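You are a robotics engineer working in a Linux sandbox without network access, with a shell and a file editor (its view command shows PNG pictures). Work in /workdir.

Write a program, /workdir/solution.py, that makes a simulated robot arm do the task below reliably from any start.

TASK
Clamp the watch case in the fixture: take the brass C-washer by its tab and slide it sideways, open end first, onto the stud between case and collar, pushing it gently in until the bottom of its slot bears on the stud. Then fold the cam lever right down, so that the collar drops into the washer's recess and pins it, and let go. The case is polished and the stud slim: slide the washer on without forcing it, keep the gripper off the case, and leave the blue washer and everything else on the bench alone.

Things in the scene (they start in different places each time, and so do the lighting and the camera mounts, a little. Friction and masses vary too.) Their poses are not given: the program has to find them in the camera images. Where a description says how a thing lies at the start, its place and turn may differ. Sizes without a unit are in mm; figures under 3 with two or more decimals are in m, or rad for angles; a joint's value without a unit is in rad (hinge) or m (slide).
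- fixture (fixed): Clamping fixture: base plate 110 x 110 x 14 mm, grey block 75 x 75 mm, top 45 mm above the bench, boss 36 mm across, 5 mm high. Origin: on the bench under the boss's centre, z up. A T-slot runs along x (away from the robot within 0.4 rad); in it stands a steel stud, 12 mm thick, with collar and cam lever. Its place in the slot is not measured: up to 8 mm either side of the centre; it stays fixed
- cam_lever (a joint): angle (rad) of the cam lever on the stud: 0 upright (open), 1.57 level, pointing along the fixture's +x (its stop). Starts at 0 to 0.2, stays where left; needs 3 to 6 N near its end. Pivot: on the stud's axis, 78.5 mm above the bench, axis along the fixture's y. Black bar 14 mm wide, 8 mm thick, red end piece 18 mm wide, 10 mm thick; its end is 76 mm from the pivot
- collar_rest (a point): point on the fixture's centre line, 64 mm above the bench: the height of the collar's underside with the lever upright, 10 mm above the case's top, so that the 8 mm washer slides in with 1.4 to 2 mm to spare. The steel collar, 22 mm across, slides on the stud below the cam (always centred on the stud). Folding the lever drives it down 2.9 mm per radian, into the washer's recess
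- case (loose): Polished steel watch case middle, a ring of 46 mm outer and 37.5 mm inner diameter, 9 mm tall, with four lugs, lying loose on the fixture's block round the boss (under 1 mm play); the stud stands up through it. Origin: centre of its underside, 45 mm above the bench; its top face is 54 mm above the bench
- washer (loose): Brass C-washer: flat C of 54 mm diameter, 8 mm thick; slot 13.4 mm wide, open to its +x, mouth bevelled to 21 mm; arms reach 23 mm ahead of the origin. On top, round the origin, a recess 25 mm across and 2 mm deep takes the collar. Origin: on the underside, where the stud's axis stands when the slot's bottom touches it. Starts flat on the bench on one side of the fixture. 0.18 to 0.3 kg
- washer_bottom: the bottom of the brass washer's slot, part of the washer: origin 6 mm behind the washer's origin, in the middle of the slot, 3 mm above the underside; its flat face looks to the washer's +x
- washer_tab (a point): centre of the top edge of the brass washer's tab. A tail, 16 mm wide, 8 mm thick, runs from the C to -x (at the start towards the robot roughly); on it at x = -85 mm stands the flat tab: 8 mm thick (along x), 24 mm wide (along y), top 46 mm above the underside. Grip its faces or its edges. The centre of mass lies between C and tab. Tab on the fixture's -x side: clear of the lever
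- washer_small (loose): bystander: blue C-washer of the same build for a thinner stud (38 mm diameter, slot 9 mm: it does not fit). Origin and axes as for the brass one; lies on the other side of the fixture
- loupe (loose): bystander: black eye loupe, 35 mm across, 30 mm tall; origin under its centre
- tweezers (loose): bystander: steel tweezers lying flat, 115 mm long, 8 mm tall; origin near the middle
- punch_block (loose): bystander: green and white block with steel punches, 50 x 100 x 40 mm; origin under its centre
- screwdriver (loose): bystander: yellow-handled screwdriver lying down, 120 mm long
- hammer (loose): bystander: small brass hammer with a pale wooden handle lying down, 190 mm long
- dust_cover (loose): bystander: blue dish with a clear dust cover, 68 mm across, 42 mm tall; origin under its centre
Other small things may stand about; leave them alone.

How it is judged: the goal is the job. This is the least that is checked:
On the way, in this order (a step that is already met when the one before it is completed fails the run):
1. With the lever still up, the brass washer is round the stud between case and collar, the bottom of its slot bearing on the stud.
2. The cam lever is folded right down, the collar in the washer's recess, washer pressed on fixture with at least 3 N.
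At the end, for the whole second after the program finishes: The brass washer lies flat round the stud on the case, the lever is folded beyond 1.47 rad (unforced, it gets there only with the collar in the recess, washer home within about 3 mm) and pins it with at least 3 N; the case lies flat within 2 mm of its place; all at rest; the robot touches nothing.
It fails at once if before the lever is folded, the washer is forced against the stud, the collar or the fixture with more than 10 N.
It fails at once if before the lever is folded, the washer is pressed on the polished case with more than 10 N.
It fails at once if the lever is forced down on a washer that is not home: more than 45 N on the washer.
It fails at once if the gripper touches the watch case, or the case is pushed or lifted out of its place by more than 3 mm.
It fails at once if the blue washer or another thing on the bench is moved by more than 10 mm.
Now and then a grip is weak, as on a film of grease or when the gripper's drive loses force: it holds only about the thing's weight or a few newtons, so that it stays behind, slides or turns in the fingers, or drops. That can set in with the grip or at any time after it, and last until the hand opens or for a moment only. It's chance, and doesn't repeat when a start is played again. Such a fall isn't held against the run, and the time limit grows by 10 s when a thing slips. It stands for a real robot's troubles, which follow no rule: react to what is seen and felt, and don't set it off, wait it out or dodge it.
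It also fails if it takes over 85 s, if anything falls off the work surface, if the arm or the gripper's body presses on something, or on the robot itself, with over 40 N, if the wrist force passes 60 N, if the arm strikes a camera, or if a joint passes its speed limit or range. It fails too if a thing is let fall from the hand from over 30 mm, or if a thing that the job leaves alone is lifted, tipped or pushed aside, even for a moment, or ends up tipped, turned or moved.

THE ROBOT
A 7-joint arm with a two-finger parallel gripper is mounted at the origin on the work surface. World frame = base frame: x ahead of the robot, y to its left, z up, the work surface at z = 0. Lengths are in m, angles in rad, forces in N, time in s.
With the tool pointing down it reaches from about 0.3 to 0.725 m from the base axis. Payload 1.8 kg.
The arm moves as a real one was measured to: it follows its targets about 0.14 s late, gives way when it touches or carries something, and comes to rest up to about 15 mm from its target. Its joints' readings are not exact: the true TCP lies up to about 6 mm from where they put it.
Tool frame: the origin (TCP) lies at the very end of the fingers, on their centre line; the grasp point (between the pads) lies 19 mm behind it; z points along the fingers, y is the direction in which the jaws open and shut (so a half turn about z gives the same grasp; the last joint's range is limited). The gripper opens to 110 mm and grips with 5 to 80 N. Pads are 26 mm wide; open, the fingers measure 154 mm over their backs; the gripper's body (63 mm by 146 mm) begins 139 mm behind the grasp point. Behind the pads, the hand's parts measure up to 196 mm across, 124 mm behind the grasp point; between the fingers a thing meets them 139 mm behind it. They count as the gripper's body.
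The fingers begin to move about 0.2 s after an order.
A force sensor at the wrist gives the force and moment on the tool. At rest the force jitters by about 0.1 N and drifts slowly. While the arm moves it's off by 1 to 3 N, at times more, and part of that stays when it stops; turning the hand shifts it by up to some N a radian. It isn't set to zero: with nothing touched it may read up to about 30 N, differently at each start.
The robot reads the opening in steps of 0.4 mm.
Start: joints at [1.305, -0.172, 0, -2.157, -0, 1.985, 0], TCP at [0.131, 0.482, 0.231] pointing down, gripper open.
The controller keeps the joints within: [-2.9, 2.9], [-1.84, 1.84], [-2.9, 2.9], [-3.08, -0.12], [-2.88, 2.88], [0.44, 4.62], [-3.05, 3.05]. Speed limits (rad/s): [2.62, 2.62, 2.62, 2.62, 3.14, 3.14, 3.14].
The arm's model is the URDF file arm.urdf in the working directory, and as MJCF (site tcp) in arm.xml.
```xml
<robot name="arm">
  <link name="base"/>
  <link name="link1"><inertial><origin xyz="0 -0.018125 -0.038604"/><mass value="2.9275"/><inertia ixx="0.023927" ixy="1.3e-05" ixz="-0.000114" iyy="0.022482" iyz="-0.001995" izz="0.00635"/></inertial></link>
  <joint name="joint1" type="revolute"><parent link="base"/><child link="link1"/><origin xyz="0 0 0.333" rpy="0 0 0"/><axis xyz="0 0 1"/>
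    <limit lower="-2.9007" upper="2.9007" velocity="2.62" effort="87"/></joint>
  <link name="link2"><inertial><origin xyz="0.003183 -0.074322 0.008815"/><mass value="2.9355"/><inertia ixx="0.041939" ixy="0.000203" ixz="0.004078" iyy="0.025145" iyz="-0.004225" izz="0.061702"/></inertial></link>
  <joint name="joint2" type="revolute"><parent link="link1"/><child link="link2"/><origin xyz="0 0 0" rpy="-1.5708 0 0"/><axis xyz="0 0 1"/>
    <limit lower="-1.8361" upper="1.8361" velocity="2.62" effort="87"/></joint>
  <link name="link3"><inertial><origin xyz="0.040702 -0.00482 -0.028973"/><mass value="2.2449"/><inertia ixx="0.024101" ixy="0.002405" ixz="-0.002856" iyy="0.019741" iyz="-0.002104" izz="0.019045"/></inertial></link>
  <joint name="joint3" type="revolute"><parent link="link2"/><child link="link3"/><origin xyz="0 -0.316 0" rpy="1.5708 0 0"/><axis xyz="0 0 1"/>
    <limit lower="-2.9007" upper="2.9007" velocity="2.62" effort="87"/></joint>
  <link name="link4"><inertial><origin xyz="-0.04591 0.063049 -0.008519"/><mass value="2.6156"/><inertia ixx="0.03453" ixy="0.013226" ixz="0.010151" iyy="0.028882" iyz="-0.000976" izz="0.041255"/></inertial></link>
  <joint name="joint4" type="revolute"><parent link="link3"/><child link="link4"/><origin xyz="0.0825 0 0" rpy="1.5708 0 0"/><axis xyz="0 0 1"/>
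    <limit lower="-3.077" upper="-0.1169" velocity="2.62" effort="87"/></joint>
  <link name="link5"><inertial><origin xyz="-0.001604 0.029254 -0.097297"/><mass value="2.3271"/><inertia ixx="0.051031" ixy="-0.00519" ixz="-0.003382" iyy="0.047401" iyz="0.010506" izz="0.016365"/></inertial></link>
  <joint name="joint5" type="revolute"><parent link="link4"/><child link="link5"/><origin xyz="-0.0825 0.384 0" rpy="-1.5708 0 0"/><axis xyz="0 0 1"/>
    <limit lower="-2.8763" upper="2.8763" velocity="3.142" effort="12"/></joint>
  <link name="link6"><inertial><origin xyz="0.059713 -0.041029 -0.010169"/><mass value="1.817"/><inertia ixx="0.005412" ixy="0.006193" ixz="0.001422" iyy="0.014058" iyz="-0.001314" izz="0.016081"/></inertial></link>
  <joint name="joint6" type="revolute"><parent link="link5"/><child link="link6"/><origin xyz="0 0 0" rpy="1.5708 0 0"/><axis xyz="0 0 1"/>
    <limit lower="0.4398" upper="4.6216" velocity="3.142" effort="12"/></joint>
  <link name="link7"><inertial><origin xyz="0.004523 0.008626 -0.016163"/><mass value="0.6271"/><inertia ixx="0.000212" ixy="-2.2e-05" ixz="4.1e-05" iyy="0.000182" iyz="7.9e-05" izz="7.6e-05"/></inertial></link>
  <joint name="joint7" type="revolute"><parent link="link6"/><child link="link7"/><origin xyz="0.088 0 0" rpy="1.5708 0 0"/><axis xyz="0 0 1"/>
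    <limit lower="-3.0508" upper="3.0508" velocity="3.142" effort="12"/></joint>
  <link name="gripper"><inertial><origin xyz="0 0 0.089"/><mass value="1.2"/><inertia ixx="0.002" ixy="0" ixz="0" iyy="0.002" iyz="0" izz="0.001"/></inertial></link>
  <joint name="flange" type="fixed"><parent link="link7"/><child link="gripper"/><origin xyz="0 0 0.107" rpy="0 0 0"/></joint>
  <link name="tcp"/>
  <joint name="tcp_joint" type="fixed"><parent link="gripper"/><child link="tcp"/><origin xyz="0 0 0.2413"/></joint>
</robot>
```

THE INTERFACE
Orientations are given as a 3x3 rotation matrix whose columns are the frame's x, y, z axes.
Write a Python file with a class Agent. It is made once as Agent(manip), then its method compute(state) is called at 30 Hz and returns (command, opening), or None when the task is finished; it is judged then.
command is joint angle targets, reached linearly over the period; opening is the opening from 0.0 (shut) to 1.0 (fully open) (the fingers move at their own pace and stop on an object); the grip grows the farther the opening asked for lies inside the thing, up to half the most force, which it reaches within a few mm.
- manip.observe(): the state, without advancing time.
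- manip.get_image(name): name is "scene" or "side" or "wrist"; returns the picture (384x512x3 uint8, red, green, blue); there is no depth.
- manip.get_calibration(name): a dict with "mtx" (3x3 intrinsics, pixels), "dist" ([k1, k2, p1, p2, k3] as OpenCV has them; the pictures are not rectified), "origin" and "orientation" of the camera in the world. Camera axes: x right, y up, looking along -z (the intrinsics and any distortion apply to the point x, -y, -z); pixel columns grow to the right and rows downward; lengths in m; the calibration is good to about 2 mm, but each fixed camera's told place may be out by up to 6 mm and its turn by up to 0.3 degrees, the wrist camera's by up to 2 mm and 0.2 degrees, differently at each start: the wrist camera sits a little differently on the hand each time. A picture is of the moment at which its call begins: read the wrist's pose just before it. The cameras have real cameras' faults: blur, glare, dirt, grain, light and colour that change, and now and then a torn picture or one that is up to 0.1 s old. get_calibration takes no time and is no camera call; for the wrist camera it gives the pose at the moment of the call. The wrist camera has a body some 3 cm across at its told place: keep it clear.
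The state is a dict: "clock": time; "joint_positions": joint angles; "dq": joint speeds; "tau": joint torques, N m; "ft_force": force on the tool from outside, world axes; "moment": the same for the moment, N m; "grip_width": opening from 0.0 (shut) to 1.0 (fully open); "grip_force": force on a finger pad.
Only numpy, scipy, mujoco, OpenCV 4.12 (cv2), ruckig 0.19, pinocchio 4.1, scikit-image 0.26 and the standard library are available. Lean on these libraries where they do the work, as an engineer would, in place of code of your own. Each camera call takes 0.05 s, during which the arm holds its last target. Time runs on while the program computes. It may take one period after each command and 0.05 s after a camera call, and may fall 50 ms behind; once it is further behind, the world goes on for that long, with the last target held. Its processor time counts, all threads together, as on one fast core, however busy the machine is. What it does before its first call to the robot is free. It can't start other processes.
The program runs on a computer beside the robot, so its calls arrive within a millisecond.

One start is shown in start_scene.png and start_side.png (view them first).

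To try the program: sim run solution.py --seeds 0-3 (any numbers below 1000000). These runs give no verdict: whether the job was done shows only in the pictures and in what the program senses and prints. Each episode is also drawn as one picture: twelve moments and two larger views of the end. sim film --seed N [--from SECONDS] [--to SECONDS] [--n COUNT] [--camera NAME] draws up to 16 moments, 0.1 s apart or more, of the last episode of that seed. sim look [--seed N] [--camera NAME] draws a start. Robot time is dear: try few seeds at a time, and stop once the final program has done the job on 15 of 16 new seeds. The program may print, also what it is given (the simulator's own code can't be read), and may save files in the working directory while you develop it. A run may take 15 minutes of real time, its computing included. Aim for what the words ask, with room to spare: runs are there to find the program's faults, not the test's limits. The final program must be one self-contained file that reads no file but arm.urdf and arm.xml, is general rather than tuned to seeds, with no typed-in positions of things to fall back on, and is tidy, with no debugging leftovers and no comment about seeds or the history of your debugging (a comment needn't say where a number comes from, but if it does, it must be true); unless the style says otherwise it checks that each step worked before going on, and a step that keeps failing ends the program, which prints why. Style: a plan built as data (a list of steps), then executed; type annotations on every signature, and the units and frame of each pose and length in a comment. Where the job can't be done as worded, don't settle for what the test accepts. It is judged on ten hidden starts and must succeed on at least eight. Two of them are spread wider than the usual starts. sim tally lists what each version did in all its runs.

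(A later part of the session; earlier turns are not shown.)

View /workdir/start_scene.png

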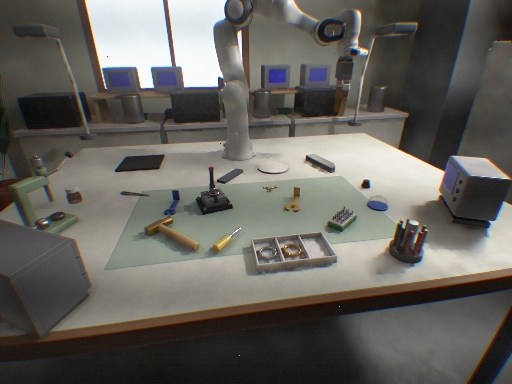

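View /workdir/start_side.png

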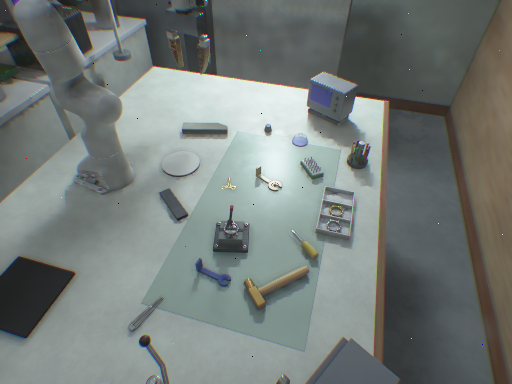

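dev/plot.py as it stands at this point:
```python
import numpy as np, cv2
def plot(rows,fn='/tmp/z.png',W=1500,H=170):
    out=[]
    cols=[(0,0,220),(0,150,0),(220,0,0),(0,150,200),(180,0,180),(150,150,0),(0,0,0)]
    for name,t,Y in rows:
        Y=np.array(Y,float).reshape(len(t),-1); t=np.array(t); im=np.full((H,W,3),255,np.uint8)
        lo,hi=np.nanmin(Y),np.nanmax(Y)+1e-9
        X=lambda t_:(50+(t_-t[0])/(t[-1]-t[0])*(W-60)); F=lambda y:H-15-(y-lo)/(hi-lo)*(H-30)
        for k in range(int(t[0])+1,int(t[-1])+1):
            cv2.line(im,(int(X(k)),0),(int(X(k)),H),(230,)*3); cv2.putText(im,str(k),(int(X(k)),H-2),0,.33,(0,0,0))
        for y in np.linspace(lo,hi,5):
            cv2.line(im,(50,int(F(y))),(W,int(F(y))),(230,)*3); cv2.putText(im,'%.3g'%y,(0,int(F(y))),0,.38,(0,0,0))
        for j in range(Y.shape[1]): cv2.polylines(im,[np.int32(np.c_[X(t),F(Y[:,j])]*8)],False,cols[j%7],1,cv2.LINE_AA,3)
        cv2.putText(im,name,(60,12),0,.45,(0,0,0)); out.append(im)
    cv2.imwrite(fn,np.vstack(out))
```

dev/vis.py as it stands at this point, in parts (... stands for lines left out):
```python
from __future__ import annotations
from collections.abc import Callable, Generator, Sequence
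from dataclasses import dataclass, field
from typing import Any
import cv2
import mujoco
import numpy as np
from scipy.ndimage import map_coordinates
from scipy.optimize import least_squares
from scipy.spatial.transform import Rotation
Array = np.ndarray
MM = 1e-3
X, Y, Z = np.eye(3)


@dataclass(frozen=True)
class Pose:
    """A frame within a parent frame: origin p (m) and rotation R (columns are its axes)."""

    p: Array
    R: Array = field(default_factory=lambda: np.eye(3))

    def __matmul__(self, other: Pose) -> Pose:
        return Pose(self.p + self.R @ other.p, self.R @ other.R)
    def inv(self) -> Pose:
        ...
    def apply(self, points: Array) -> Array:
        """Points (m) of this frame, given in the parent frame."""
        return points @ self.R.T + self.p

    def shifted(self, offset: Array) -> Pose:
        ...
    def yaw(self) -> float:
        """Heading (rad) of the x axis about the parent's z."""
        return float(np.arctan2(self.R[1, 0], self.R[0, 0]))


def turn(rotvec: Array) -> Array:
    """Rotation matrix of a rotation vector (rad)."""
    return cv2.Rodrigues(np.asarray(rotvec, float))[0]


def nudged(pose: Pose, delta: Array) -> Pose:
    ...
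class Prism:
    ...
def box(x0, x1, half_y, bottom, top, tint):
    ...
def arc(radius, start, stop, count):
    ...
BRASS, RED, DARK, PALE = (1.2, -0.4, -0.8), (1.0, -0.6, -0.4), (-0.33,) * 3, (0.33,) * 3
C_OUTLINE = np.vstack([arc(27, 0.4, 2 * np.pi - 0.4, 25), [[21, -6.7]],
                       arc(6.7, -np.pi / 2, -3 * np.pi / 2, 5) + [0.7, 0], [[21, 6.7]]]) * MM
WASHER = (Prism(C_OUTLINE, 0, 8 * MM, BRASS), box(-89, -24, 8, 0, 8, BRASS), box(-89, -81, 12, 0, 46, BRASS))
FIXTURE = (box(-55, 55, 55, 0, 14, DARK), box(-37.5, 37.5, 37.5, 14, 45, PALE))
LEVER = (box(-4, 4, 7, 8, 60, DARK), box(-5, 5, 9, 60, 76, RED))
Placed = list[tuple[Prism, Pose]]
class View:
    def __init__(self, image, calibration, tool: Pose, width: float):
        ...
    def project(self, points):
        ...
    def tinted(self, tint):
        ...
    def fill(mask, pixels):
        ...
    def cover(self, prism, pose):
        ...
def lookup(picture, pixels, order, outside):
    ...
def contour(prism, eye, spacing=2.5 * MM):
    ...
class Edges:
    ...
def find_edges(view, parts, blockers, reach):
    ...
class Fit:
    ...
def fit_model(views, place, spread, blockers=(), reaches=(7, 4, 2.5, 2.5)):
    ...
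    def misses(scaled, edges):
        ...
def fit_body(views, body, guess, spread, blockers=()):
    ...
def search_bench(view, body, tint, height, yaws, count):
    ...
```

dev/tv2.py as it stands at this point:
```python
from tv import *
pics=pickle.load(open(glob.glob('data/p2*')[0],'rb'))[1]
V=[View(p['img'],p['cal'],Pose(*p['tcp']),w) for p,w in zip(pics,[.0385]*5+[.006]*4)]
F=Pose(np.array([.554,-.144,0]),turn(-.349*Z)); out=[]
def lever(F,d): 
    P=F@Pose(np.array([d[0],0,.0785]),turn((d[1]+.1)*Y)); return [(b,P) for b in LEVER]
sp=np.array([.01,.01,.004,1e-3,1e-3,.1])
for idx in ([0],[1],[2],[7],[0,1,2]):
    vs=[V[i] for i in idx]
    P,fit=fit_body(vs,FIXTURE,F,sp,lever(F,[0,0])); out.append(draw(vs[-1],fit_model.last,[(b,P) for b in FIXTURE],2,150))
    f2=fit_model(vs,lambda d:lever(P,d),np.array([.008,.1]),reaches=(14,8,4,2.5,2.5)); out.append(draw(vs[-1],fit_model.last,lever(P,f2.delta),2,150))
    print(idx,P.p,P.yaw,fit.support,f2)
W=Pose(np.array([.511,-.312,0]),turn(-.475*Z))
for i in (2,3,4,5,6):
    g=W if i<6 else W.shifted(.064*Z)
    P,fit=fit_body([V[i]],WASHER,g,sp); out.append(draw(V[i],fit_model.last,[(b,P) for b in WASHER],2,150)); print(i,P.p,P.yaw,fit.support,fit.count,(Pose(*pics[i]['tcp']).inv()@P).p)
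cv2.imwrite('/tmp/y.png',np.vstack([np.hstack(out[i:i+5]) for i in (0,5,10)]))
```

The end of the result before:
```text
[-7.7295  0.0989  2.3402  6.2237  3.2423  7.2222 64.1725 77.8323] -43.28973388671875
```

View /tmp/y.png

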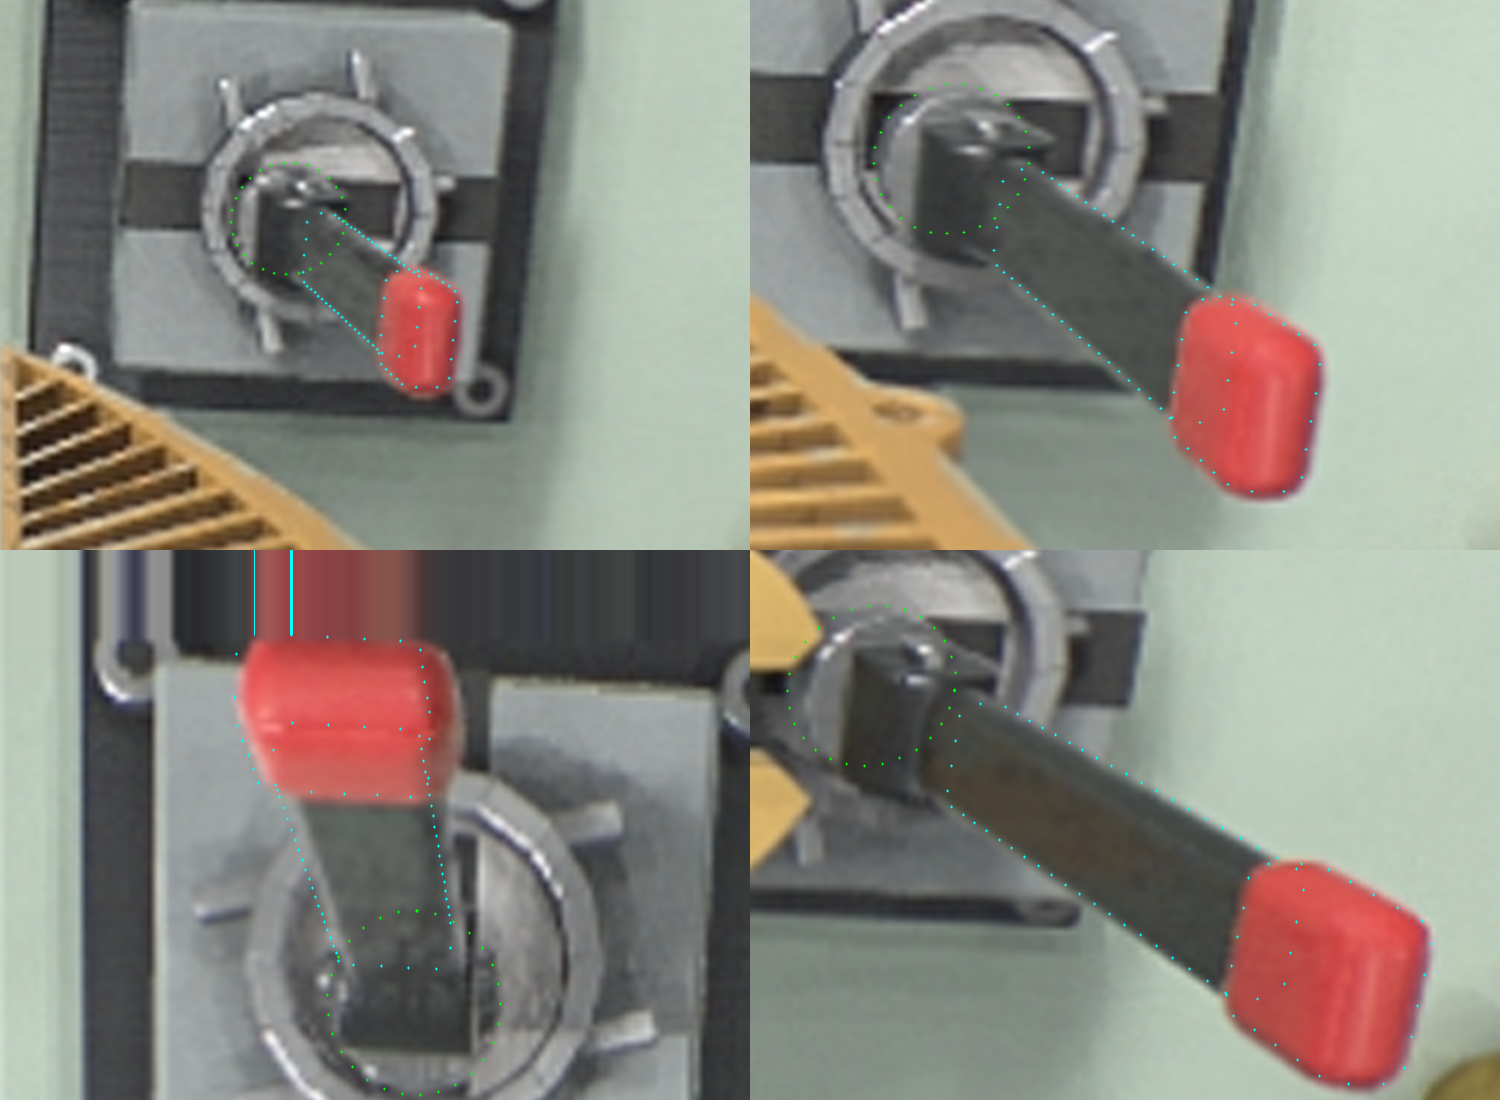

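```bash
cd /workdir; cat > solution.py <<'E'
"""Clamp a watch case: slide the brass C-washer onto the stud, then fold the cam lever.

Units are m, rad, N and s; a figure times MM is in millimetres. Frames:
  world    the robot's base frame, z up, the bench at z = 0
  tool     origin at the fingertips, z along the fingers, y along the jaws' travel
  fixture  origin on the bench under the boss, x along the T-slot, z up
  washer   origin on the underside where the stud belongs, x out of the slot, z up
  lever    origin at the pivot, z along the bar, y along the pivot's axis

The file has four parts: geometry, vision (known shapes fitted to the edges in wrist
pictures), the arm (tracking and guarded moves) and the job (the steps and PLAN).
"""
from __future__ import annotations

from collections import Counter, deque
from collections.abc import Callable, Generator, Sequence
from dataclasses import dataclass, field
from typing import Any

import cv2
import mujoco
import numpy as np
from scipy.ndimage import map_coordinates
from scipy.optimize import least_squares
from scipy.spatial.transform import Rotation

Array = np.ndarray
Tint = tuple[float, float, float]  # weights of red, green and blue
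Action = Generator[None, None, Any]  # yields once per control period

MM = 1e-3
PERIOD = 1 / 30  # s
X, Y, Z = np.eye(3)


class StepFailed(Exception):
    """A step's check did not pass; the message says why."""


# ---------------------------------------------------------------------------- geometry

@dataclass(frozen=True)
class Pose:
    """A frame within a parent frame: origin p (m) and rotation R (columns are its axes)."""

    p: Array
    R: Array = field(default_factory=lambda: np.eye(3))

    def __matmul__(self, other: Pose) -> Pose:
        return Pose(self.p + self.R @ other.p, self.R @ other.R)

    def inv(self) -> Pose:
        return Pose(-self.R.T @ self.p, self.R.T)

    def apply(self, points: Array) -> Array:
        """Points (m) of this frame, given in the parent frame."""
        return points @ self.R.T + self.p

    def shifted(self, offset: Array) -> Pose:
        """This frame moved by offset (m, parent frame)."""
        return Pose(self.p + offset, self.R)

    def at_height(self, z: float) -> Pose:
        """This frame moved straight up or down to z (m, parent frame)."""
        return self.shifted((z - self.p[2]) * Z)

    def nudged(self, delta: Array) -> Pose:
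        """This frame moved by delta[:3] (m) and turned by delta[3:] (rad), in its own axes."""
        return self @ Pose(delta[:3], turn(delta[3:]))

    @property
    def yaw(self) -> float:
        """Heading (rad) of the x axis about the parent's z."""
        return float(np.arctan2(self.R[1, 0], self.R[0, 0]))


def turn(rotvec: Array) -> Array:
    """Rotation matrix of a rotation vector (rad)."""
    return Rotation.from_rotvec(rotvec).as_matrix()


def turn_between(start: Array, end: Array) -> Array:
    """Rotation vector (rad, parent frame) that takes one orientation to another."""
    return Rotation.from_matrix(end @ start.T).as_rotvec()


def pointing_down(yaw: float) -> Array:
    """Tool orientation with the fingers along -z and the tool's x at heading yaw (rad)."""
    return turn(yaw * Z) @ np.diag([1.0, -1.0, -1.0])


@dataclass(frozen=True)
class Prism:
    """An upright prism in its body's frame, and the tint in which it stands out."""

    outline: Array  # m, anticlockwise corners in x and y
    bottom: float  # m, z
    top: float  # m, z
    tint: Tint


Part = tuple[Prism, Pose]  # a prism and its body's pose in the world


def box(x0: float, x1: float, half_y: float, z0: float, z1: float, tint: Tint) -> Prism:
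    """A box centred on y = 0, from sizes in mm in its body's frame."""
    corners = np.array([[x0, -half_y], [x1, -half_y], [x1, half_y], [x0, half_y]])
    return Prism(corners * MM, z0 * MM, z1 * MM, tint)


def arc(radius: float, start: float, stop: float, count: int) -> Array:
    """Points on a circle about the origin, in the radius's unit, from start to stop (rad)."""
    angles = np.linspace(start, stop, count)
    return radius * np.c_[np.cos(angles), np.sin(angles)]


def placed(body: Sequence[Prism], pose: Pose) -> list[Part]:
    return [(prism, pose) for prism in body]


BRASS: Tint = (1.2, -0.4, -0.8)
RED: Tint = (1.0, -0.6, -0.4)
PALE: Tint = (0.33, 0.33, 0.33)
DARK: Tint = (-0.33, -0.33, -0.33)

# The shapes as the camera sees them (mm, each in its own frame), lower parts first.
C_OUTLINE = np.vstack([arc(27, 0.4, 2 * np.pi - 0.4, 25), [[21, -6.7]],
                       arc(6.7, -np.pi / 2, -3 * np.pi / 2, 5), [[21, 6.7]]])
WASHER = (Prism(C_OUTLINE * MM, 0.0, 8 * MM, BRASS),
          box(-89, -24, 8, 0, 8, BRASS), box(-89, -81, 12, 0, 46, BRASS))
FIXTURE = (box(-55, 55, 55, 0, 14, DARK), box(-37.5, 37.5, 37.5, 14, 45, PALE))
LEVER = (box(-3, 3, 6.5, 12, 62, DARK), box(-4, 4, 7.5, 63, 76, RED))
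CAM = box(-12, 12, 11, -14, 12, DARK)  # round the cam and the collar, lever frame

CASE_TOP = 54 * MM  # z, fixture frame
PIVOT_HEIGHT = 78.5 * MM  # z, fixture frame
LEVER_STOP = 1.57  # rad
ARM_REACH = 23 * MM  # x of the C's tips, washer frame
TAB_X = -85 * MM  # washer frame


def lever_pose(fixture: Pose, stud: float, angle: float) -> Pose:
    """World pose of the lever at angle (rad) on a stud at x = stud (m, fixture frame)."""
    return fixture @ Pose(stud * X + PIVOT_HEIGHT * Z, turn(angle * Y))


# ------------------------------------------------------------------------------ vision

# Side profile of a finger with a margin: (y beyond the pad, z) in mm, tool frame.
FINGER_PROFILE = ((-3, 2), (5, 2), (27, -60), (42, -125), (-3, -125))
FINGER_HALF_WIDTH = 16 * MM  # along the tool's x, with a margin
CLEAR_ROWS = 0.87  # share of the wrist picture above the gripper's body

# One-sigma doubts about a pose: x, y, z (m) and turns about them (rad), in its own frame.
ON_BENCH = np.array([0.01, 0.01, 0.0005, 1e-4, 1e-4, 0.2])
LEVEL = np.array([0.01, 0.01, 0.003, 1e-4, 1e-4, 0.1])
TILTED = np.array([0.01, 0.01, 0.005, 0.1, 0.1, 0.1])


class View:
    """A rectified wrist picture, the camera's world pose and a mask of the robot's hand."""

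    def __init__(self, image: Array, calibration: dict[str, Any], tool: Pose, gap: float) -> None:
        """tool is the tool's world pose and gap (m) the opening of the jaws."""
        self.mtx = np.asarray(calibration["mtx"], float)
        distortion = np.asarray(calibration["dist"], float)
        self.image = cv2.undistort(image, self.mtx, distortion).astype(np.float32)
        self.camera = Pose(np.asarray(calibration["origin"]),
                           calibration["orientation"] @ np.diag([1.0, -1.0, -1.0]))
        self.hidden = np.zeros(image.shape[:2], np.uint8)
        self.hidden[int(CLEAR_ROWS * image.shape[0]):] = 1
        for side in (-1, 1):
            finger = np.array([(x, side * (gap / 2 + y * MM), z * MM) for y, z in FINGER_PROFILE
                               for x in (-FINGER_HALF_WIDTH, FINGER_HALF_WIDTH)])
            fill(self.hidden, cv2.convexHull(np.float32(self.project(tool.apply(finger))))[:, 0], 1)
        self._tinted: dict[Tint, Array] = {}

    def project(self, points: Array) -> Array:
        """Pixels (column, row) of points (m, world)."""
        rays = (points - self.camera.p) @ self.camera.R @ self.mtx.T
        return rays[..., :2] / rays[..., 2:]

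    def tinted(self, tint: Tint) -> Array:
        """How strongly each pixel shows a tint; a hue counts the same in light and in shade."""
        if tint not in self._tinted:
            level = self.image @ np.float32(tint)
            if tint not in (PALE, DARK):
                level *= 120 / (self.image @ np.float32(PALE) + 15)
            self._tinted[tint] = cv2.GaussianBlur(level, (0, 0), 0.7)
        return self._tinted[tint]

    def cover(self, prism: Prism, pose: Pose) -> Array:
        """Mask of the pixels that a prism at a world pose covers."""
        mask = np.zeros_like(self.hidden)
        low, high = (self.project(pose.apply(np.insert(prism.outline, 2, z, axis=1)))
                     for z in (prism.bottom, prism.top))
        sides = np.stack([low, np.roll(low, 1, 0), np.roll(high, 1, 0), high], 1)
        for face in (low, high, *sides):
            fill(mask, face, 1)
        return mask


def fill(picture: Array, corners: Array, value: float) -> None:
    cv2.fillPoly(picture, [np.int32(np.round(corners * 16))], value, shift=4)


def lookup(picture: Array, pixels: Array, order: int, outside: float) -> Array:
    return map_coordinates(picture, [pixels[..., 1], pixels[..., 0]], order=order, cval=outside)


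def silhouette(view: View, prism: Prism, pose: Pose) -> tuple[Array, Array, Array]:
    """Points round a prism's silhouette (m, its body's frame), their pixels and outward normals."""
    spacing = 2.5 * MM
    eye = pose.inv().apply(view.camera.p)
    first, second = prism.outline, np.roll(prism.outline, -1, 0)
    outward = (second - first)[:, ::-1] * [1, -1]
    z = np.where(np.sum(outward * (eye[:2] - first), 1) > 0, prism.bottom, prism.top)
    starts = np.vstack([np.c_[first, z], np.c_[second, z]])
    runs = np.vstack([np.c_[second, z], np.c_[second, np.roll(z, -1)]]) - starts
    counts = (np.linalg.norm(runs, axis=1) / spacing).astype(int)
    shares = np.concatenate([(np.arange(count) + 0.5) / max(count, 1) for count in counts])
    runs = np.repeat(runs, counts, 0)
    points = np.repeat(starts, counts, 0) + shares[:, None] * runs
    pixels = view.project(pose.apply(points))
    along = view.project(pose.apply(points + 0.01 * runs)) - pixels
    return points, pixels, along[:, ::-1] * [-1, 1] / np.linalg.norm(along, axis=1, keepdims=True)


@dataclass(frozen=True)
class Edges:
    """Silhouette points of a body and the picture edges that were matched to them."""

    points: Array  # m, the body's frame
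    pixels: Array
    normals: Array
    strength: Array  # tint levels per pixel


def match_edges(view: View, parts: list[Part], blockers: Sequence[Part], reach: float) -> Edges:
    """For each visible silhouette point, the steepest fall of its tint within reach (pixels)."""
    covers = [view.cover(*part) for part in parts]
    blocked = view.hidden.copy()
    for blocker in blockers:
        blocked |= cv2.dilate(view.cover(*blocker), np.ones((5, 5), np.uint8))
    steps = np.arange(-reach - 1, reach + 1.1, 0.5)
    matches = []
    for index, (prism, pose) in enumerate(parts):
        masked = blocked.copy()
        for other, (neighbour, _) in enumerate(parts):
            if other > index or neighbour.tint == prism.tint:
                masked |= covers[other]
        points, pixels, normals = silhouette(view, prism, pose)
        seen = ((lookup(masked, pixels + 2 * normals, 0, 1) == 0)
                & (lookup(blocked, pixels - 2 * normals, 0, 1) == 0))
        points, pixels, normals = points[seen], pixels[seen], normals[seen]
        across = pixels[:, None] + steps[:, None] * normals[:, None]
        profile = lookup(view.tinted(prism.tint), across, 1, np.nan)
        fall = np.nan_to_num(profile[:, :-2] - profile[:, 2:])
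        peak = 1 + np.argmax(fall[:, 1:-1], 1)
        before, at, after = (fall[np.arange(len(fall)), peak + k] for k in (-1, 0, 1))
        subpixel = np.clip((after - before) / np.maximum(2 * at - before - after, 1e-6), -1, 1) / 4
        matches.append((points, pixels + (steps[peak + 1] + subpixel)[:, None] * normals, normals, at))
    return Edges(*map(np.concatenate, zip(*matches)))


@dataclass(frozen=True)
class Fit:
    pose: Pose  # world
    support: float  # share of the visible silhouette that lies on a picture edge


def fit_body(views: Sequence[View], body: Sequence[Prism], guess: Pose, doubt: Array,
             blockers: Sequence[Part] = ()) -> Fit:
    """Refine a body's world pose until its silhouette lies on the edges in the views."""

    def misses(scaled: Array, matched: list[Edges]) -> Array:
        pose = guess.nudged(scaled * doubt)
        return np.concatenate([np.sum((view.project(pose.apply(e.points)) - e.pixels) * e.normals, 1)
                               for view, e in zip(views, matched)])

    def residuals(scaled: Array, matched: list[Edges], weights: Array) -> Array:
        return np.r_[weights * misses(scaled, matched), scaled]

    scaled = np.zeros(6)
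    for reach in (8, 5, 3, 2.5):
        parts = placed(body, guess.nudged(scaled * doubt))
        matched = [match_edges(view, parts, blockers, reach) for view in views]
        strength = np.concatenate([e.strength for e in matched])
        if len(strength) < 30:
            return Fit(guess, 0.0)
        scaled = least_squares(residuals, scaled, args=(matched, np.clip(strength / 6, 0, 1)),
                               loss="cauchy", f_scale=reach / 4, max_nfev=6, ftol=1e-3).x
    on_edge = (np.abs(misses(scaled, matched)) < 1.0) & (strength > 2.0)
    return Fit(guess.nudged(scaled * doubt), float(on_edge.mean()))


def search_bench(view: View, body: Sequence[Prism], yaws: Array) -> list[Pose]:
    """The likeliest world poses of a body lying on the bench, by correlation in a plan view."""
    cell, size, half = 3 * MM, (240, 400), 36  # the plan's cell (m) and size, template radius (cells)
    corner = np.array([0.15, -0.6, 0.0])  # m, world: the plan spans the arm's reach
    tint = body[0].tint
    to_pixel = view.mtx @ view.camera.R.T @ np.c_[
        cell * X, cell * Y, corner + body[0].top * Z - view.camera.p]
    feature = -np.log(view.tinted(PALE) + 10) if tint == DARK else view.tinted(tint) / 120
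    plan, seen = (cv2.warpPerspective(layer, to_pixel, size, flags=cv2.INTER_LINEAR | cv2.WARP_INVERSE_MAP)
                  for layer in (feature, np.float32(view.hidden == 0)))
    plan = np.where(seen > 0.99, plan - np.median(plan[seen > 0.99]), 0).astype(np.float32)
    best, best_yaw = np.full(plan.shape, -1.0), np.zeros(plan.shape)
    for yaw in yaws:
        shape = np.zeros((2 * half + 1, 2 * half + 1), np.float32)
        for prism in body:
            fill(shape, prism.outline @ turn(yaw * Z)[:2, :2].T / cell + half,
                 1.0 if prism.tint == tint else 0.5)
        window = cv2.dilate(np.float32(shape > 0), np.ones((7, 7), np.uint8))
        template = (shape - shape.sum() / window.sum()) * window
        total, square = (cv2.filter2D(layer, -1, window) for layer in (plan, plan * plan))
        variance = np.maximum(square - total ** 2 / window.sum(), 0) + 0.04 ** 2 * window.sum()
        score = cv2.filter2D(plan, -1, template) / np.sqrt(variance) / np.linalg.norm(template)
        best_yaw[score > best] = yaw
        best = np.maximum(best, score)
    poses = []
    for _ in range(2):
        row, column = np.unravel_index(np.argmax(best), best.shape)
        poses.append(Pose(corner + cell * np.array([column, row, 0]), turn(best_yaw[row, column] * Z)))
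        cv2.circle(best, (int(column), int(row)), 12, -1.0, -1)
    return poses


def best_fit(views: Sequence[View], body: Sequence[Prism], guesses: Sequence[Pose], doubt: Array,
             blockers: Sequence[Part] = ()) -> Fit:
    return max((fit_body(views, body, guess, doubt, blockers) for guess in guesses),
               key=lambda fit: fit.support)


def with_slot_along_x(view: View, fixture: Pose) -> Pose:
    """The square fixture's world pose, given a quarter turn if its dark T-slot lies along y."""
    ends = np.array([[r, 0, 45] for r in (-35, -32, -29, 29, 32, 35)]) * MM  # fixture frame
    quarter = np.pi / 2 * np.sign(np.arctan2(fixture.p[1], fixture.p[0]) - fixture.yaw)
    options = (fixture, fixture @ Pose(np.zeros(3), turn(quarter * Z)))
    return min(options, key=lambda pose: lookup(view.tinted(PALE), view.project(pose.apply(ends)), 1, 255).mean())


def fit_lever(view: View, fixture: Pose, studs: Array, angles: Array) -> tuple[float, float, float]:
    """Best stud place (m, fixture x) and lever angle (rad) of those given, and the red end's contrast."""
    scores = np.zeros((len(angles), len(studs), len(LEVER)))
    shifts = np.outer(studs, fixture.R[:, 0])[:, None]
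    for row, angle in enumerate(angles):
        pose = lever_pose(fixture, 0.0, angle)
        for index, prism in enumerate(LEVER):
            points, _, normals = silhouette(view, prism, pose)
            pixels = view.project(pose.apply(points) + shifts)
            inner, outer = (lookup(view.tinted(prism.tint), pixels + k * normals, 1, 0) for k in (-1.2, 1.2))
            fall = np.abs(inner - outer) if prism.tint == DARK else np.maximum(inner - outer, 0)
            scores[row, :, index] = np.sqrt(fall).mean(1)
    row, column = np.unravel_index(np.argmax(scores.sum(2)), scores.shape[:2])
    return float(studs[column]), float(angles[row]), float(scores[row, column, -1] ** 2)


# --------------------------------------------------------------------------------- arm

# The drives as identified from logged torques: a joint spring and damper plus a
# Cartesian one at the TCP (three translations, three rotations), and dry friction.
JOINT_STIFFNESS = np.diag([40.0, 30, 50, 25, 35, 25, 10])  # N m/rad
JOINT_DAMPING = np.diag([4.0, 6, 5, 5, 3, 2, 1])  # N m s/rad
TCP_STIFFNESS = np.diag([400.0] * 3 + [15.0] * 3)  # N/m, N m/rad
TCP_DAMPING = np.diag([37.0] * 3 + [2.0] * 3)  # N s/m, N m s/rad
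FRICTION = np.array([1.12, 1.44, 0.55, 0.95, 0.78, 0.36, 0.39])  # N m
JOINT_MARGIN = 0.04  # rad kept from the ends of each joint's range
FULL_GAP = 110 * MM  # between the open jaws


class Arm:
    """Makes the tool follow `goal` despite the drives' lag and friction, and reads the sensors."""

    def __init__(self, manip: Any) -> None:
        self.manip = manip
        self.model = mujoco.MjModel.from_xml_path("arm.xml")
        self.data = mujoco.MjData(self.model)
        self.limits = (self.model.jnt_range + [JOINT_MARGIN, -JOINT_MARGIN]).T  # rad
        self.state: dict[str, Any] = manip.observe()
        self.goal = self.tool  # world
        self.gap_goal = FULL_GAP  # m
        self.path = deque([np.array(self.state["joint_positions"])] * 4, maxlen=4)  # rad, newest first
        self.bias = np.zeros(7)  # N m, the integral term
        self.forces = deque([np.array(self.state["ft_force"])], maxlen=9)  # N, world

    def sense(self, state: dict[str, Any]) -> None:
        self.state = state
        self.forces.append(np.array(state["ft_force"]))

    def force(self, samples: int) -> Array:
        """Mean of the latest wrist force readings (N, world), offset included."""
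        return np.mean(list(self.forces)[-samples:], 0)

    @property
    def tool(self) -> Pose:
        """The tool's world pose by the joints' readings."""
        return self.kinematics(self.state["joint_positions"])[0]

    @property
    def gap(self) -> float:
        """Opening of the jaws (m)."""
        return self.state["grip_width"] * FULL_GAP

    def kinematics(self, joints: Array) -> tuple[Pose, Array]:
        """The tool's world pose and Jacobian at the joint angles (rad)."""
        self.data.qpos[:] = joints
        mujoco.mj_fwdPosition(self.model, self.data)
        jacobian = np.zeros((6, 7))
        mujoco.mj_jacSite(self.model, self.data, jacobian[:3], jacobian[3:], 0)
        return Pose(self.data.site_xpos[0].copy(), self.data.site_xmat[0].reshape(3, 3).copy()), jacobian

    def solve(self, target: Pose, joints: Array) -> Array:
        """Joint angles (rad) near `joints` for a world pose of the tool; joint 3 stays as it is."""
        for _ in range(10):
            pose, jacobian = self.kinematics(joints)
            error = np.r_[target.p - pose.p, turn_between(pose.R, target.R)]
            if np.abs(error).max() < 1e-6:
                return joints
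            jacobian[:, 2] = 0
            joints = np.clip(joints + np.linalg.lstsq(jacobian, error, rcond=None)[0], *self.limits)
        raise StepFailed("the pose is out of the arm's reach")

    def command(self) -> tuple[Array, float]:
        """This period's joint targets (rad) and opening (0 to 1)."""
        path = self.path
        path.appendleft(self.solve(self.goal, path[0]))
        _, jacobian = self.kinematics(self.state["joint_positions"])
        inertia = np.zeros((7, 7))
        mujoco.mj_fullM(self.model, self.data, inertia)
        stiffness = JOINT_STIFFNESS + jacobian.T @ TCP_STIFFNESS @ jacobian
        damping = JOINT_DAMPING + jacobian.T @ TCP_DAMPING @ jacobian
        speed = (path[0] - path[2]) / (2 * PERIOD)
        acceleration = (path[0] - 2 * path[1] + path[2]) / PERIOD ** 2
        # A target takes 1.6 periods to act, so the joints are compared with that earlier point.
        error = 0.4 * path[2] + 0.6 * path[3] - self.state["joint_positions"]
        self.bias += 5 * PERIOD * stiffness @ np.clip(error, -0.003, 0.003)
        error += 0.04 * ((path[2] - path[3]) / PERIOD - self.state["dq"])
        torque = (damping @ speed + inertia @ acceleration + 1.2 * stiffness @ error + self.bias
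                  + 0.85 * FRICTION * np.tanh((speed + 6 * error) / 0.005))
        targets = np.clip(path[1] + np.linalg.solve(stiffness, torque), *self.limits)
        return targets, self.gap_goal / FULL_GAP

    def wait(self, seconds: float) -> Action:
        for _ in range(round(seconds / PERIOD)):
            yield

    def move(self, target: Pose, speed: float = 0.3, force_limit: float = 15.0) -> Action:
        """Go straight to a world pose at a mean speed (m/s); back off from a force over the limit (N)."""
        start, zero = self.goal, self.force(3)
        shift, rotvec = target.p - start.p, turn_between(start.R, target.R)

        def pose_at(share: float) -> Pose:
            return Pose(start.p + share * shift, turn(share * rotvec) @ start.R)

        joints = [self.path[0]]
        for share in np.linspace(0.1, 1, 10):
            joints.append(self.solve(pose_at(share), joints[-1]))
        joint_travel = 10 * np.abs(np.diff(joints, axis=0)).max()  # rad
        duration = 0.35 + max(np.linalg.norm(shift) / speed, joint_travel / 1.2)
        for t in np.linspace(0, 1, round(duration / PERIOD) + 1)[1:]:
            self.goal = pose_at(t ** 3 * (10 - 15 * t + 6 * t * t))
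            yield
            if np.linalg.norm(self.force(2) - zero) > force_limit:
                yield from self.move(self.tool.shifted(-5 * MM * shift / max(np.linalg.norm(shift), MM)),
                                     force_limit=np.inf)
                raise StepFailed("the hand met something on its way")

    def feel_along(self, direction: Array, travel: float, speed: float, push: float, zero: Array) -> Action:
        """Creep along a world direction at speed (m/s), giving way to every force.

        Returns True once it bears on something with push (N, above the reading `zero`),
        and False if it has gone the whole travel (m).
        """
        give, dead_band = 1.5 * MM, 0.7  # m/s per N, N
        start, bearing = self.tool.p, 0
        for _ in range(round((2 * travel / speed + 2) / PERIOD)):
            force = self.force(2) - zero
            against = -force @ direction
            across = force + against * direction
            across *= max(1 - dead_band / max(np.linalg.norm(across), 1e-9), 0)
            ahead = speed * np.clip((1.3 * push - against) / max(1.3 * push - dead_band, 0.1), -2, 1)
            self.goal = self.goal.shifted(PERIOD * (ahead * direction + give * across))
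            yield
            bearing = bearing + 1 if against > push else 0
            if bearing >= 3:
                return True
            if (self.tool.p - start) @ direction > travel:
                break
        return False

    def tare(self) -> Action:
        """Come to rest and return the force reading (N, world)."""
        yield from self.wait(0.35)
        return self.force(7)

    def look(self) -> Action:
        """Come to rest and return a wrist picture."""
        yield from self.wait(0.25)
        self.state = self.manip.observe()
        calibration = self.manip.get_calibration("wrist")
        return View(self.manip.get_image("wrist"), calibration, self.tool, self.gap)


# --------------------------------------------------------------------------------- job

SURVEY_POINTS = ((0.50, 0.0, 0.44), (0.48, 0.25, 0.42), (0.48, -0.25, 0.42), (0.36, 0.0, 0.42))  # m, world TCP
CLEAR_HEIGHT = 0.185  # m, world z of the TCP that clears the upright lever
SIDE_VIEW = np.array([-0.08, 0.15, CLEAR_HEIGHT])  # m, TCP in the fixture frame; y is mirrored as needed
GRIP = Pose(TAB_X * X + 16 * MM * Z, pointing_down(np.pi / 2))  # tool in the washer frame, on the tab's faces
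OPEN_GAP = 34 * MM  # jaws round the tab
CARRY_HEIGHT = CASE_TOP + 7 * MM  # z of the washer's underside, fixture frame
STAGING_X = -65 * MM  # washer's origin before it goes over the case, fixture frame
HOVER = 0.6 * MM  # of the washer above the case while it slides
PUSH_RADIUS = 65 * MM  # fingertips along the lever, lever frame
PUSH_LEAN = 0.26  # rad, of the fingers towards the fixture's +x
GOOD_SUPPORT = 0.65


class Job:
    """What is known about the scene, and the steps that PLAN strings together."""

    def __init__(self, arm: Arm) -> None:
        self.arm = arm
        self.fixture: Pose | None = None  # world
        self.washer: Pose | None = None  # world, where it was last seen lying
        self.held: Pose | None = None  # the washer in the tool frame, while it is gripped
        self.stud = 0.0  # m, fixture x
        self.lever = 0.0  # rad

    # Helpers

    def lever_parts(self) -> list[Part]:
        return placed((CAM, *LEVER), lever_pose(self.fixture, self.stud, self.lever))

    def in_fixture(self, pose: Pose) -> Array:
        """Origin (m, fixture frame) of a world pose."""
        return self.fixture.inv().apply(pose.p)

    def travel(self, target: Pose) -> Action:
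        """Take the empty hand to a world pose, passing above everything on the bench."""
        arm = self.arm
        if arm.goal.p[2] < CLEAR_HEIGHT - MM:
            yield from arm.move(arm.goal.at_height(CLEAR_HEIGHT))
        yield from arm.move(target.at_height(max(target.p[2], CLEAR_HEIGHT)))
        if target.p[2] < CLEAR_HEIGHT - MM:
            yield from arm.move(target)

    def side_view(self) -> Pose:
        """World pose of the tool from which the camera sees the lever and the stud in profile."""
        side = -1.0 if self.in_fixture(self.washer)[1] < 0 else 1.0
        return self.fixture @ Pose(SIDE_VIEW * [1, side, 1] + 20 * MM * Y, pointing_down(0.0))

    def sight(self, name: str, body: Sequence[Prism], guess: Pose, doubt: Array,
              blockers: Sequence[Part]) -> Action:
        """Return a body's world pose and the picture that showed it, taking up to three."""
        for _ in range(3):
            view = yield from self.arm.look()
            fit = fit_body([view], body, guess, doubt, blockers)
            if fit.support > GOOD_SUPPORT:
                return fit.pose, view
        raise StepFailed(f"the {name} is not where it should be")

    def carrying(self, place: Array) -> Pose:
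        """World pose of the tool that puts the held washer at place (m, fixture frame), along the T-slot."""
        washer = self.arm.goal @ self.held
        heading = turn((self.fixture.yaw - washer.yaw) * Z)
        return Pose(self.fixture.apply(place), heading @ washer.R) @ self.held.inv()

    # Steps

    def survey(self) -> Action:
        """Find the fixture and the brass washer from high above the bench."""
        self.arm.gap_goal = OPEN_GAP
        self.washer = None
        for point in SURVEY_POINTS:
            yield from self.travel(Pose(np.array(point), pointing_down(0.0)))
            view = yield from self.arm.look()
            if self.fixture is None:
                fit = best_fit([view], FIXTURE, search_bench(view, FIXTURE, np.arange(-0.78, 0.78, 0.13)), LEVEL)
                if fit.support > GOOD_SUPPORT:
                    self.fixture = with_slot_along_x(view, fit.pose)
            if self.washer is None:
                fit = best_fit([view], WASHER, search_bench(view, WASHER, np.arange(-1.6, 1.7, 0.13)), ON_BENCH)
                if fit.support > GOOD_SUPPORT:
                    self.washer = fit.pose
            if self.fixture is not None and self.washer is not None:
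                return
        raise StepFailed("the fixture or the brass washer is nowhere to be seen")

    def measure_stud(self) -> Action:
        """Measure the stud's place in the T-slot and the lever's angle."""
        yield from self.travel(self.side_view())
        self.fixture, view = yield from self.sight("fixture", FIXTURE, self.fixture, LEVEL, self.lever_parts())
        self.stud, self.lever, contrast = fit_lever(
            view, self.fixture, np.arange(-9, 9.1, 0.5) * MM, np.arange(-0.03, 0.3, 0.007))
        if contrast < 15:
            raise StepFailed("the upright lever is not to be seen")

    def grasp(self) -> Action:
        """Look at the washer from close by and grip the faces of its tab."""
        arm = self.arm
        arm.gap_goal = OPEN_GAP
        yield from self.travel((self.washer @ GRIP).shifted(0.06 * Z))
        guess = self.washer.at_height(self.fixture.p[2])
        self.washer, _ = yield from self.sight("washer", WASHER, guess, ON_BENCH, ())
        yield from arm.move((self.washer @ GRIP).shifted(0.04 * Z))
        yield from arm.move(self.washer @ GRIP, speed=0.06, force_limit=6.0)
        arm.gap_goal = 10 * MM
        yield from arm.wait(0.4)
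        arm.gap_goal = 0.0
        yield from arm.wait(0.5)
        if not 4 * MM < arm.gap < 10 * MM:
            raise StepFailed("the tab is not between the fingers")
        self.washer, _ = yield from self.sight("washer", WASHER, self.washer, ON_BENCH, ())
        self.held = arm.tool.inv() @ self.washer

    def carry(self) -> Action:
        """Lift the washer and bring it round to the fixture's -x side."""
        arm = self.arm
        yield from arm.move(arm.goal.shifted(CARRY_HEIGHT * Z), speed=0.1)
        yield from self.sight("washer", WASHER, arm.tool @ self.held, ON_BENCH, ())
        x, y, _ = self.in_fixture(arm.goal @ self.held)
        if x > STAGING_X:
            corner = np.array([STAGING_X, np.clip(y, -0.07, 0.07), CARRY_HEIGHT])
            yield from arm.move(self.carrying(corner), speed=0.2)
        yield from arm.move(self.carrying(np.array([STAGING_X, 0.0, CARRY_HEIGHT])), speed=0.2)

    def align(self) -> Action:
        """Measure washer and fixture from the same place, so that the arm's errors cancel."""
        arm = self.arm
        washer, _ = yield from self.sight("washer", WASHER, arm.tool @ self.held, ON_BENCH, ())
        self.held = arm.tool.inv() @ washer
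        self.fixture, _ = yield from self.sight(
            "fixture", FIXTURE, self.fixture, LEVEL, self.lever_parts() + placed(WASHER, washer))

    def slide_on(self) -> Action:
        """Feel for the case's top with the C's tips, then slide in just above it up to the stud."""
        arm = self.arm
        tips = min(self.stud - 10 * MM, -13 * MM)  # fixture x: over the case's rim, short of the collar
        yield from arm.move(self.carrying(np.array([tips - ARM_REACH, 0.0, CARRY_HEIGHT - 2 * MM])),
                            speed=0.05, force_limit=5.0)
        zero = yield from arm.tare()
        if not (yield from arm.feel_along(-Z, 11 * MM, 4 * MM, 1.2, zero)):
            raise StepFailed("the case's top was not felt")
        yield from arm.move(arm.goal.at_height(arm.tool.p[2] + HOVER))
        yield from arm.wait(0.2)
        forward = self.fixture.R[:, 0]
        left = self.stud - self.in_fixture(arm.tool @ self.held)[0]
        if not (yield from arm.feel_along(forward, left - 6 * MM, 10 * MM, 3.0, zero)):
            if not (yield from arm.feel_along(forward, 12 * MM, 4 * MM, 3.0, zero)):
                raise StepFailed("the stud was not felt")
        yield from arm.wait(0.2)
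        short = self.stud - self.in_fixture(arm.tool @ self.held)[0]
        if short > 4 * MM:
            raise StepFailed(f"the washer stopped {short / MM:.0f} mm short of the stud")
        self.stud -= short

    def let_go(self) -> Action:
        """Open slowly: the tail-heavy washer tips back until the collar holds it."""
        arm = self.arm
        self.washer = arm.tool @ self.held
        yield from arm.move(arm.tool)
        for gap in np.linspace(6 * MM, OPEN_GAP, 30):
            arm.gap_goal = gap
            yield
        yield from arm.wait(0.3)
        self.held = None
        yield from arm.move(arm.goal.at_height(CLEAR_HEIGHT), speed=0.15, force_limit=6.0)

    def check_seat(self) -> Action:
        yield from self.travel(self.side_view())
        self.fixture_side, view = yield from self.sight("fixture", FIXTURE, self.fixture, LEVEL, self.lever_parts() + placed(WASHER, self.washer))
        guess = self.fixture_side @ Pose(np.array([self.stud, 0, CASE_TOP + 2 * MM]), turn(-0.1 * Y))
        pose, _ = yield from self.sight("washer", WASHER, guess, TILTED, self.lever_parts())

    def fold(self) -> Action:
        """Push the lever round its arc with the shut fingers until it is on its stop."""
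        arm = self.arm
        arm.gap_goal = 0.0
        hand = self.fixture.R @ turn(-PUSH_LEAN * Y) @ GRIP.R

        def behind(angle: float) -> Pose:
            return Pose(lever_pose(self.fixture, self.stud, angle).apply(PUSH_RADIUS * Z - 6 * MM * X), hand)

        angle = self.lever - 0.2
        yield from self.travel(behind(angle))
        zero = yield from arm.tare()
        rate = 0.0  # rad/s
        while angle < LEVER_STOP + 0.2:
            rate += np.clip((0.5 if angle < 1.35 else 0.15) - rate, -0.05, 0.05)
            angle += rate * PERIOD
            arm.goal = behind(angle)
            yield
            if (zero - arm.force(2)) @ lever_pose(self.fixture, self.stud, angle).R[:, 0] > 11.0:
                break
        yield from arm.move(arm.goal.at_height(CLEAR_HEIGHT), speed=0.15, force_limit=np.inf)

    def check_clamp(self) -> Action:
        yield from self.travel(self.side_view())
        self.lever = LEVER_STOP
        fixture, view = yield from self.sight("fixture", FIXTURE, self.fixture, LEVEL, self.lever_parts() + placed(WASHER, self.washer))
        _, self.lever, contrast = fit_lever(view, fixture, np.array([self.stud]), np.arange(0, 1.7, 0.01))


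@dataclass(frozen=True)
class Step:
    name: str
    action: Callable[[Job], Action]


PLAN = [Step(f.__name__, f) for f in (Job.survey, Job.measure_stud, Job.grasp, Job.carry, Job.align, Job.slide_on,
                                      Job.let_go, Job.check_seat, Job.fold, Job.check_clamp)]


def execute(plan: Sequence[Step], job: Job) -> Action:
    for step in plan:
        try:
            yield from step.action(job)
        except StepFailed as failure:
            print(step.name, failure)
            return


class Agent:
    def __init__(self, manip: Any) -> None:
        cv2.setNumThreads(1)
        self.arm = Arm(manip)
        self.job = Job(self.arm)
        self.run = execute(PLAN, self.job)

    def compute(self, state: dict[str, Any]) -> tuple[Array, float] | None:
        self.arm.sense(state)
        try:
            next(self.run)
        except StopIteration:
            return None
        return self.arm.command()
E
cat > dev/wrap.py <<'E'


# ---- dev logging
import pickle
np.set_printoptions(precision=1,suppress=True,linewidth=200)
LOG=dict(log=[],pics=[],fits=[],ev=[]); CUR={}
def ev(*a):
    s=' '.join(str(x) for x in a); t=CUR['a'].arm.state['clock']; LOG['ev'].append((t,s))
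_V=View.__init__
def _vi(self,image,cal,tool,gap):
    _V(self,image,cal,tool,gap); self.idx=len(LOG['pics']); LOG['pics'].append(dict(img=image,cal=cal,tcp=(tool.p,tool.R),gap=gap,t=CUR['a'].arm.state['clock'],step=CUR.get('step')))
View.__init__=_vi
_fb=fit_body
def fit_body(views,body,guess,doubt,blockers=()):
    f=_fb(views,body,guess,doubt,blockers); n='W' if body is WASHER else 'F'; j=CUR['a'].job
    LOG['fits'].append((views[-1].idx,n,f.pose.p,f.pose.R,f.support))
    if f.support>.45 or len(views)==1 and CUR['step'] not in('survey','recover'): ev('  fit',views[-1].idx,n,'%.2f'%f.support,f.pose.p*1e3,'d',(guess.inv()@f.pose).p*1e3,'rpy',np.degrees(Rotation.from_matrix(f.pose.R).as_euler('xyz')))
    return f
_fl=fit_lever
def fit_lever(*a):
    r=_fl(*a); ev('  lever',a[0].idx,'%.1f %.3f %.0f'%(r[0]*1e3,r[1],r[2])); return r
def _w(step):
    def act(job):
        CUR['step']=step.name; ev(step.name,'stud %.1f gap %.1f'%(job.stud*1e3,job.arm.gap*1e3))
        try: r=yield from step.action(job)
        except StepFailed as e: ev('  FAIL',e); raise
        return r
    import dataclasses; return dataclasses.replace(step,action=act)
PLAN=[_w(s) for s in PLAN]
_A=Agent
class Agent(_A):
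    def __init__(s,m): CUR['a']=s; super().__init__(m); s.tag=None
    def compute(s,st):
        s.tag=s.tag or '%.3f'%abs(st['ft_force'][0])
        try: r=super().compute(st)
        except Exception:
            import traceback; traceback.print_exc(); r=None
        j=s.job; T=s.arm.tool
        LOG['log'].append(dict(st,p=T.p,R=T.R,pref=s.arm.kinematics(.4*s.arm.path[2]+.6*s.arm.path[3])[0].p,step=CUR.get('step'),F=None if j.fixture is None else (j.fixture.p,j.fixture.R),held=None if j.held is None else (j.held.p,j.held.R)))
        if r is None or (st['clock']>84 and len(LOG['log'])%30==0):
            pickle.dump(LOG,open(f'data/r_{s.tag}.pkl','wb')); print('tag',s.tag)
        return r
E
cat > dev/go.sh <<'E'
cd /workdir; cat solution.py dev/wrap.py $2 > dev/run.py; sim run dev/run.py --seeds $1 | tee /tmp/out.txt
python - <<'P'
import re,shutil
for s,t in re.findall(r'seed (\d+): (?:(?!seed \d+:).)*?tag ([\d.]+)',open('/tmp/out.txt').read(),re.S): shutil.move(f'data/r_{t}.pkl',f'data/s{s}.pkl')
P
E
cat > dev/show.py <<'E'
import sys; sys.path.insert(0,'dev'); sys.path.insert(0,'.')
from plot import *; import pickle
from solution import *
L=pickle.load(open(f'data/s{sys.argv[1]}.pkl','rb'))
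for t,s in L['ev']: print('%5.1f'%t,s)
log=L['log']; t0,t1=(map(float,sys.argv[2:4]) if len(sys.argv)>2 else (0,99)); log=[l for l in log if t0<=l['clock']<=t1]
g=lambda k:np.array([l[k] for l in log]); t=g('clock'); F=Pose(*[l['F'] for l in log if l['F']][-1]); P=F.inv().apply(g('p'))*1e3
plot([('err mm',t,np.clip((g('p')-g('pref'))@F.R*1e3,-4,4))]+[('xyz'[i],t,P[:,i]) for i in range(3)]+[('F',t,(g('ft_force')-g('ft_force')[0])@F.R),('M',t,(g('moment')-g('moment')[0])@F.R),('gap,gf/4',t,np.c_[np.minimum(g('grip_width')*110,14),g('grip_force')/4])],H=150)
out=[]
for i,p in enumerate(L['pics']):
    if not t0<=p['t']<=t1: continue
    v=View(p['img'],p['cal'],Pose(*p['tcp']),p['gap']); S=2; im=cv2.resize(v.image[...,::-1].astype(np.uint8),None,fx=S,fy=S,interpolation=cv2.INTER_CUBIC); c=np.array([256,192.]); bs=0
    for k,n,pp,R,sup in L['fits']:
        if k==i and (sup>.45 or p['step'] not in ('survey','recover')):
            for b in (WASHER if n=='W' else FIXTURE):
                for u in silhouette(v,b,Pose(pp,R))[1]: cv2.circle(im,tuple(np.int32((u+.5)*S)),1,(255,0,0) if sup>.65 else (0,0,255),-1)
            if sup>bs: c=v.project(pp); bs=sup
    im=cv2.resize(im,(375,300),interpolation=cv2.INTER_AREA) if p['step'] in ('survey',) else cv2.getRectSubPix(im,(375,300),tuple(map(float,np.clip(c,[94,75],[418,309])*S)))
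    cv2.putText(im,f"{i} {p['step']} {p['t']:.1f}",(3,14),0,.5,(0,0,255)); out.append(im)
out=out[:20]
while len(out)%4 or not out: out.append(np.zeros((300,375,3),np.uint8))
cv2.imwrite('/tmp/y.png',np.vstack([np.hstack(out[i:i+4]) for i in range(0,len(out),4)]))
E
bash dev/go.sh 0; python dev/show.py 0
```

```text
seed 0: ran (22.75 s, 0.5 s of it while the program computed)
  peaks (forces smoothed over 0.04 s; joint_speed as a share of its limit): {'wrist_N': 4.53, 'joint_speed': 0.56}
  printed:
    slide_on the washer stopped 4 mm short of the stud
    tag 2.986
seed 0 drawn, picture: /workdir/pics/film_17_0.png
1 run
  0.0 survey stud 0.0 gap 110.0
  2.8   fit 0 F 0.95 [ 548.1 -136.7   -2.6] d [-1.3  0.9 -2.6] rpy [ -0.   -0.  -22.3]
  2.8   fit 0 W 0.98 [ 507.5 -306.    -0.1] d [ 1.7 -2.5 -0.1] rpy [ -0.    0.  -25.8]
  2.8 measure_stud stud 0.0 gap 33.9
  5.5   fit 1 F 0.83 [ 552.3 -140.6   -0.6] d [ 5.4 -2.   2. ] rpy [  0.   -0.  -22.7]
  5.5   lever 1 -4.5 0.054 44
  5.5 grasp stud -4.5 gap 33.9
  8.5   fit 2 W 0.96 [ 511.3 -316.9    1.4] d [ 8.1 -8.2  2.1] rpy [ -0.    0.  -26.3]
 11.2   fit 3 W 1.00 [ 512.  -317.7    1.6] d [ 1.1 -0.4  0.2] rpy [ -0.    0.  -26.2]
 11.2 carry stud -4.5 gap 5.9
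 12.4   fit 4 W 0.98 [ 512.  -317.6   61.1] d [ 0.  -0.  -0.6] rpy [  0.    0.  -26.1]
 14.2 align stud -4.5 gap 5.9
 14.5   fit 5 W 0.96 [ 492.4 -115.3   60.7] d [0.3 1.2 0.4] rpy [ -0.    0.1 -22.4]
 14.8   fit 6 F 0.91 [ 551.9 -147.6   -2.7] d [ 2.4 -6.6 -2.1] rpy [  0.   -0.  -22.8]
 14.8 slide_on stud -4.5 gap 5.9
 21.4   FAIL the washer stopped 4 mm short of the stud
```

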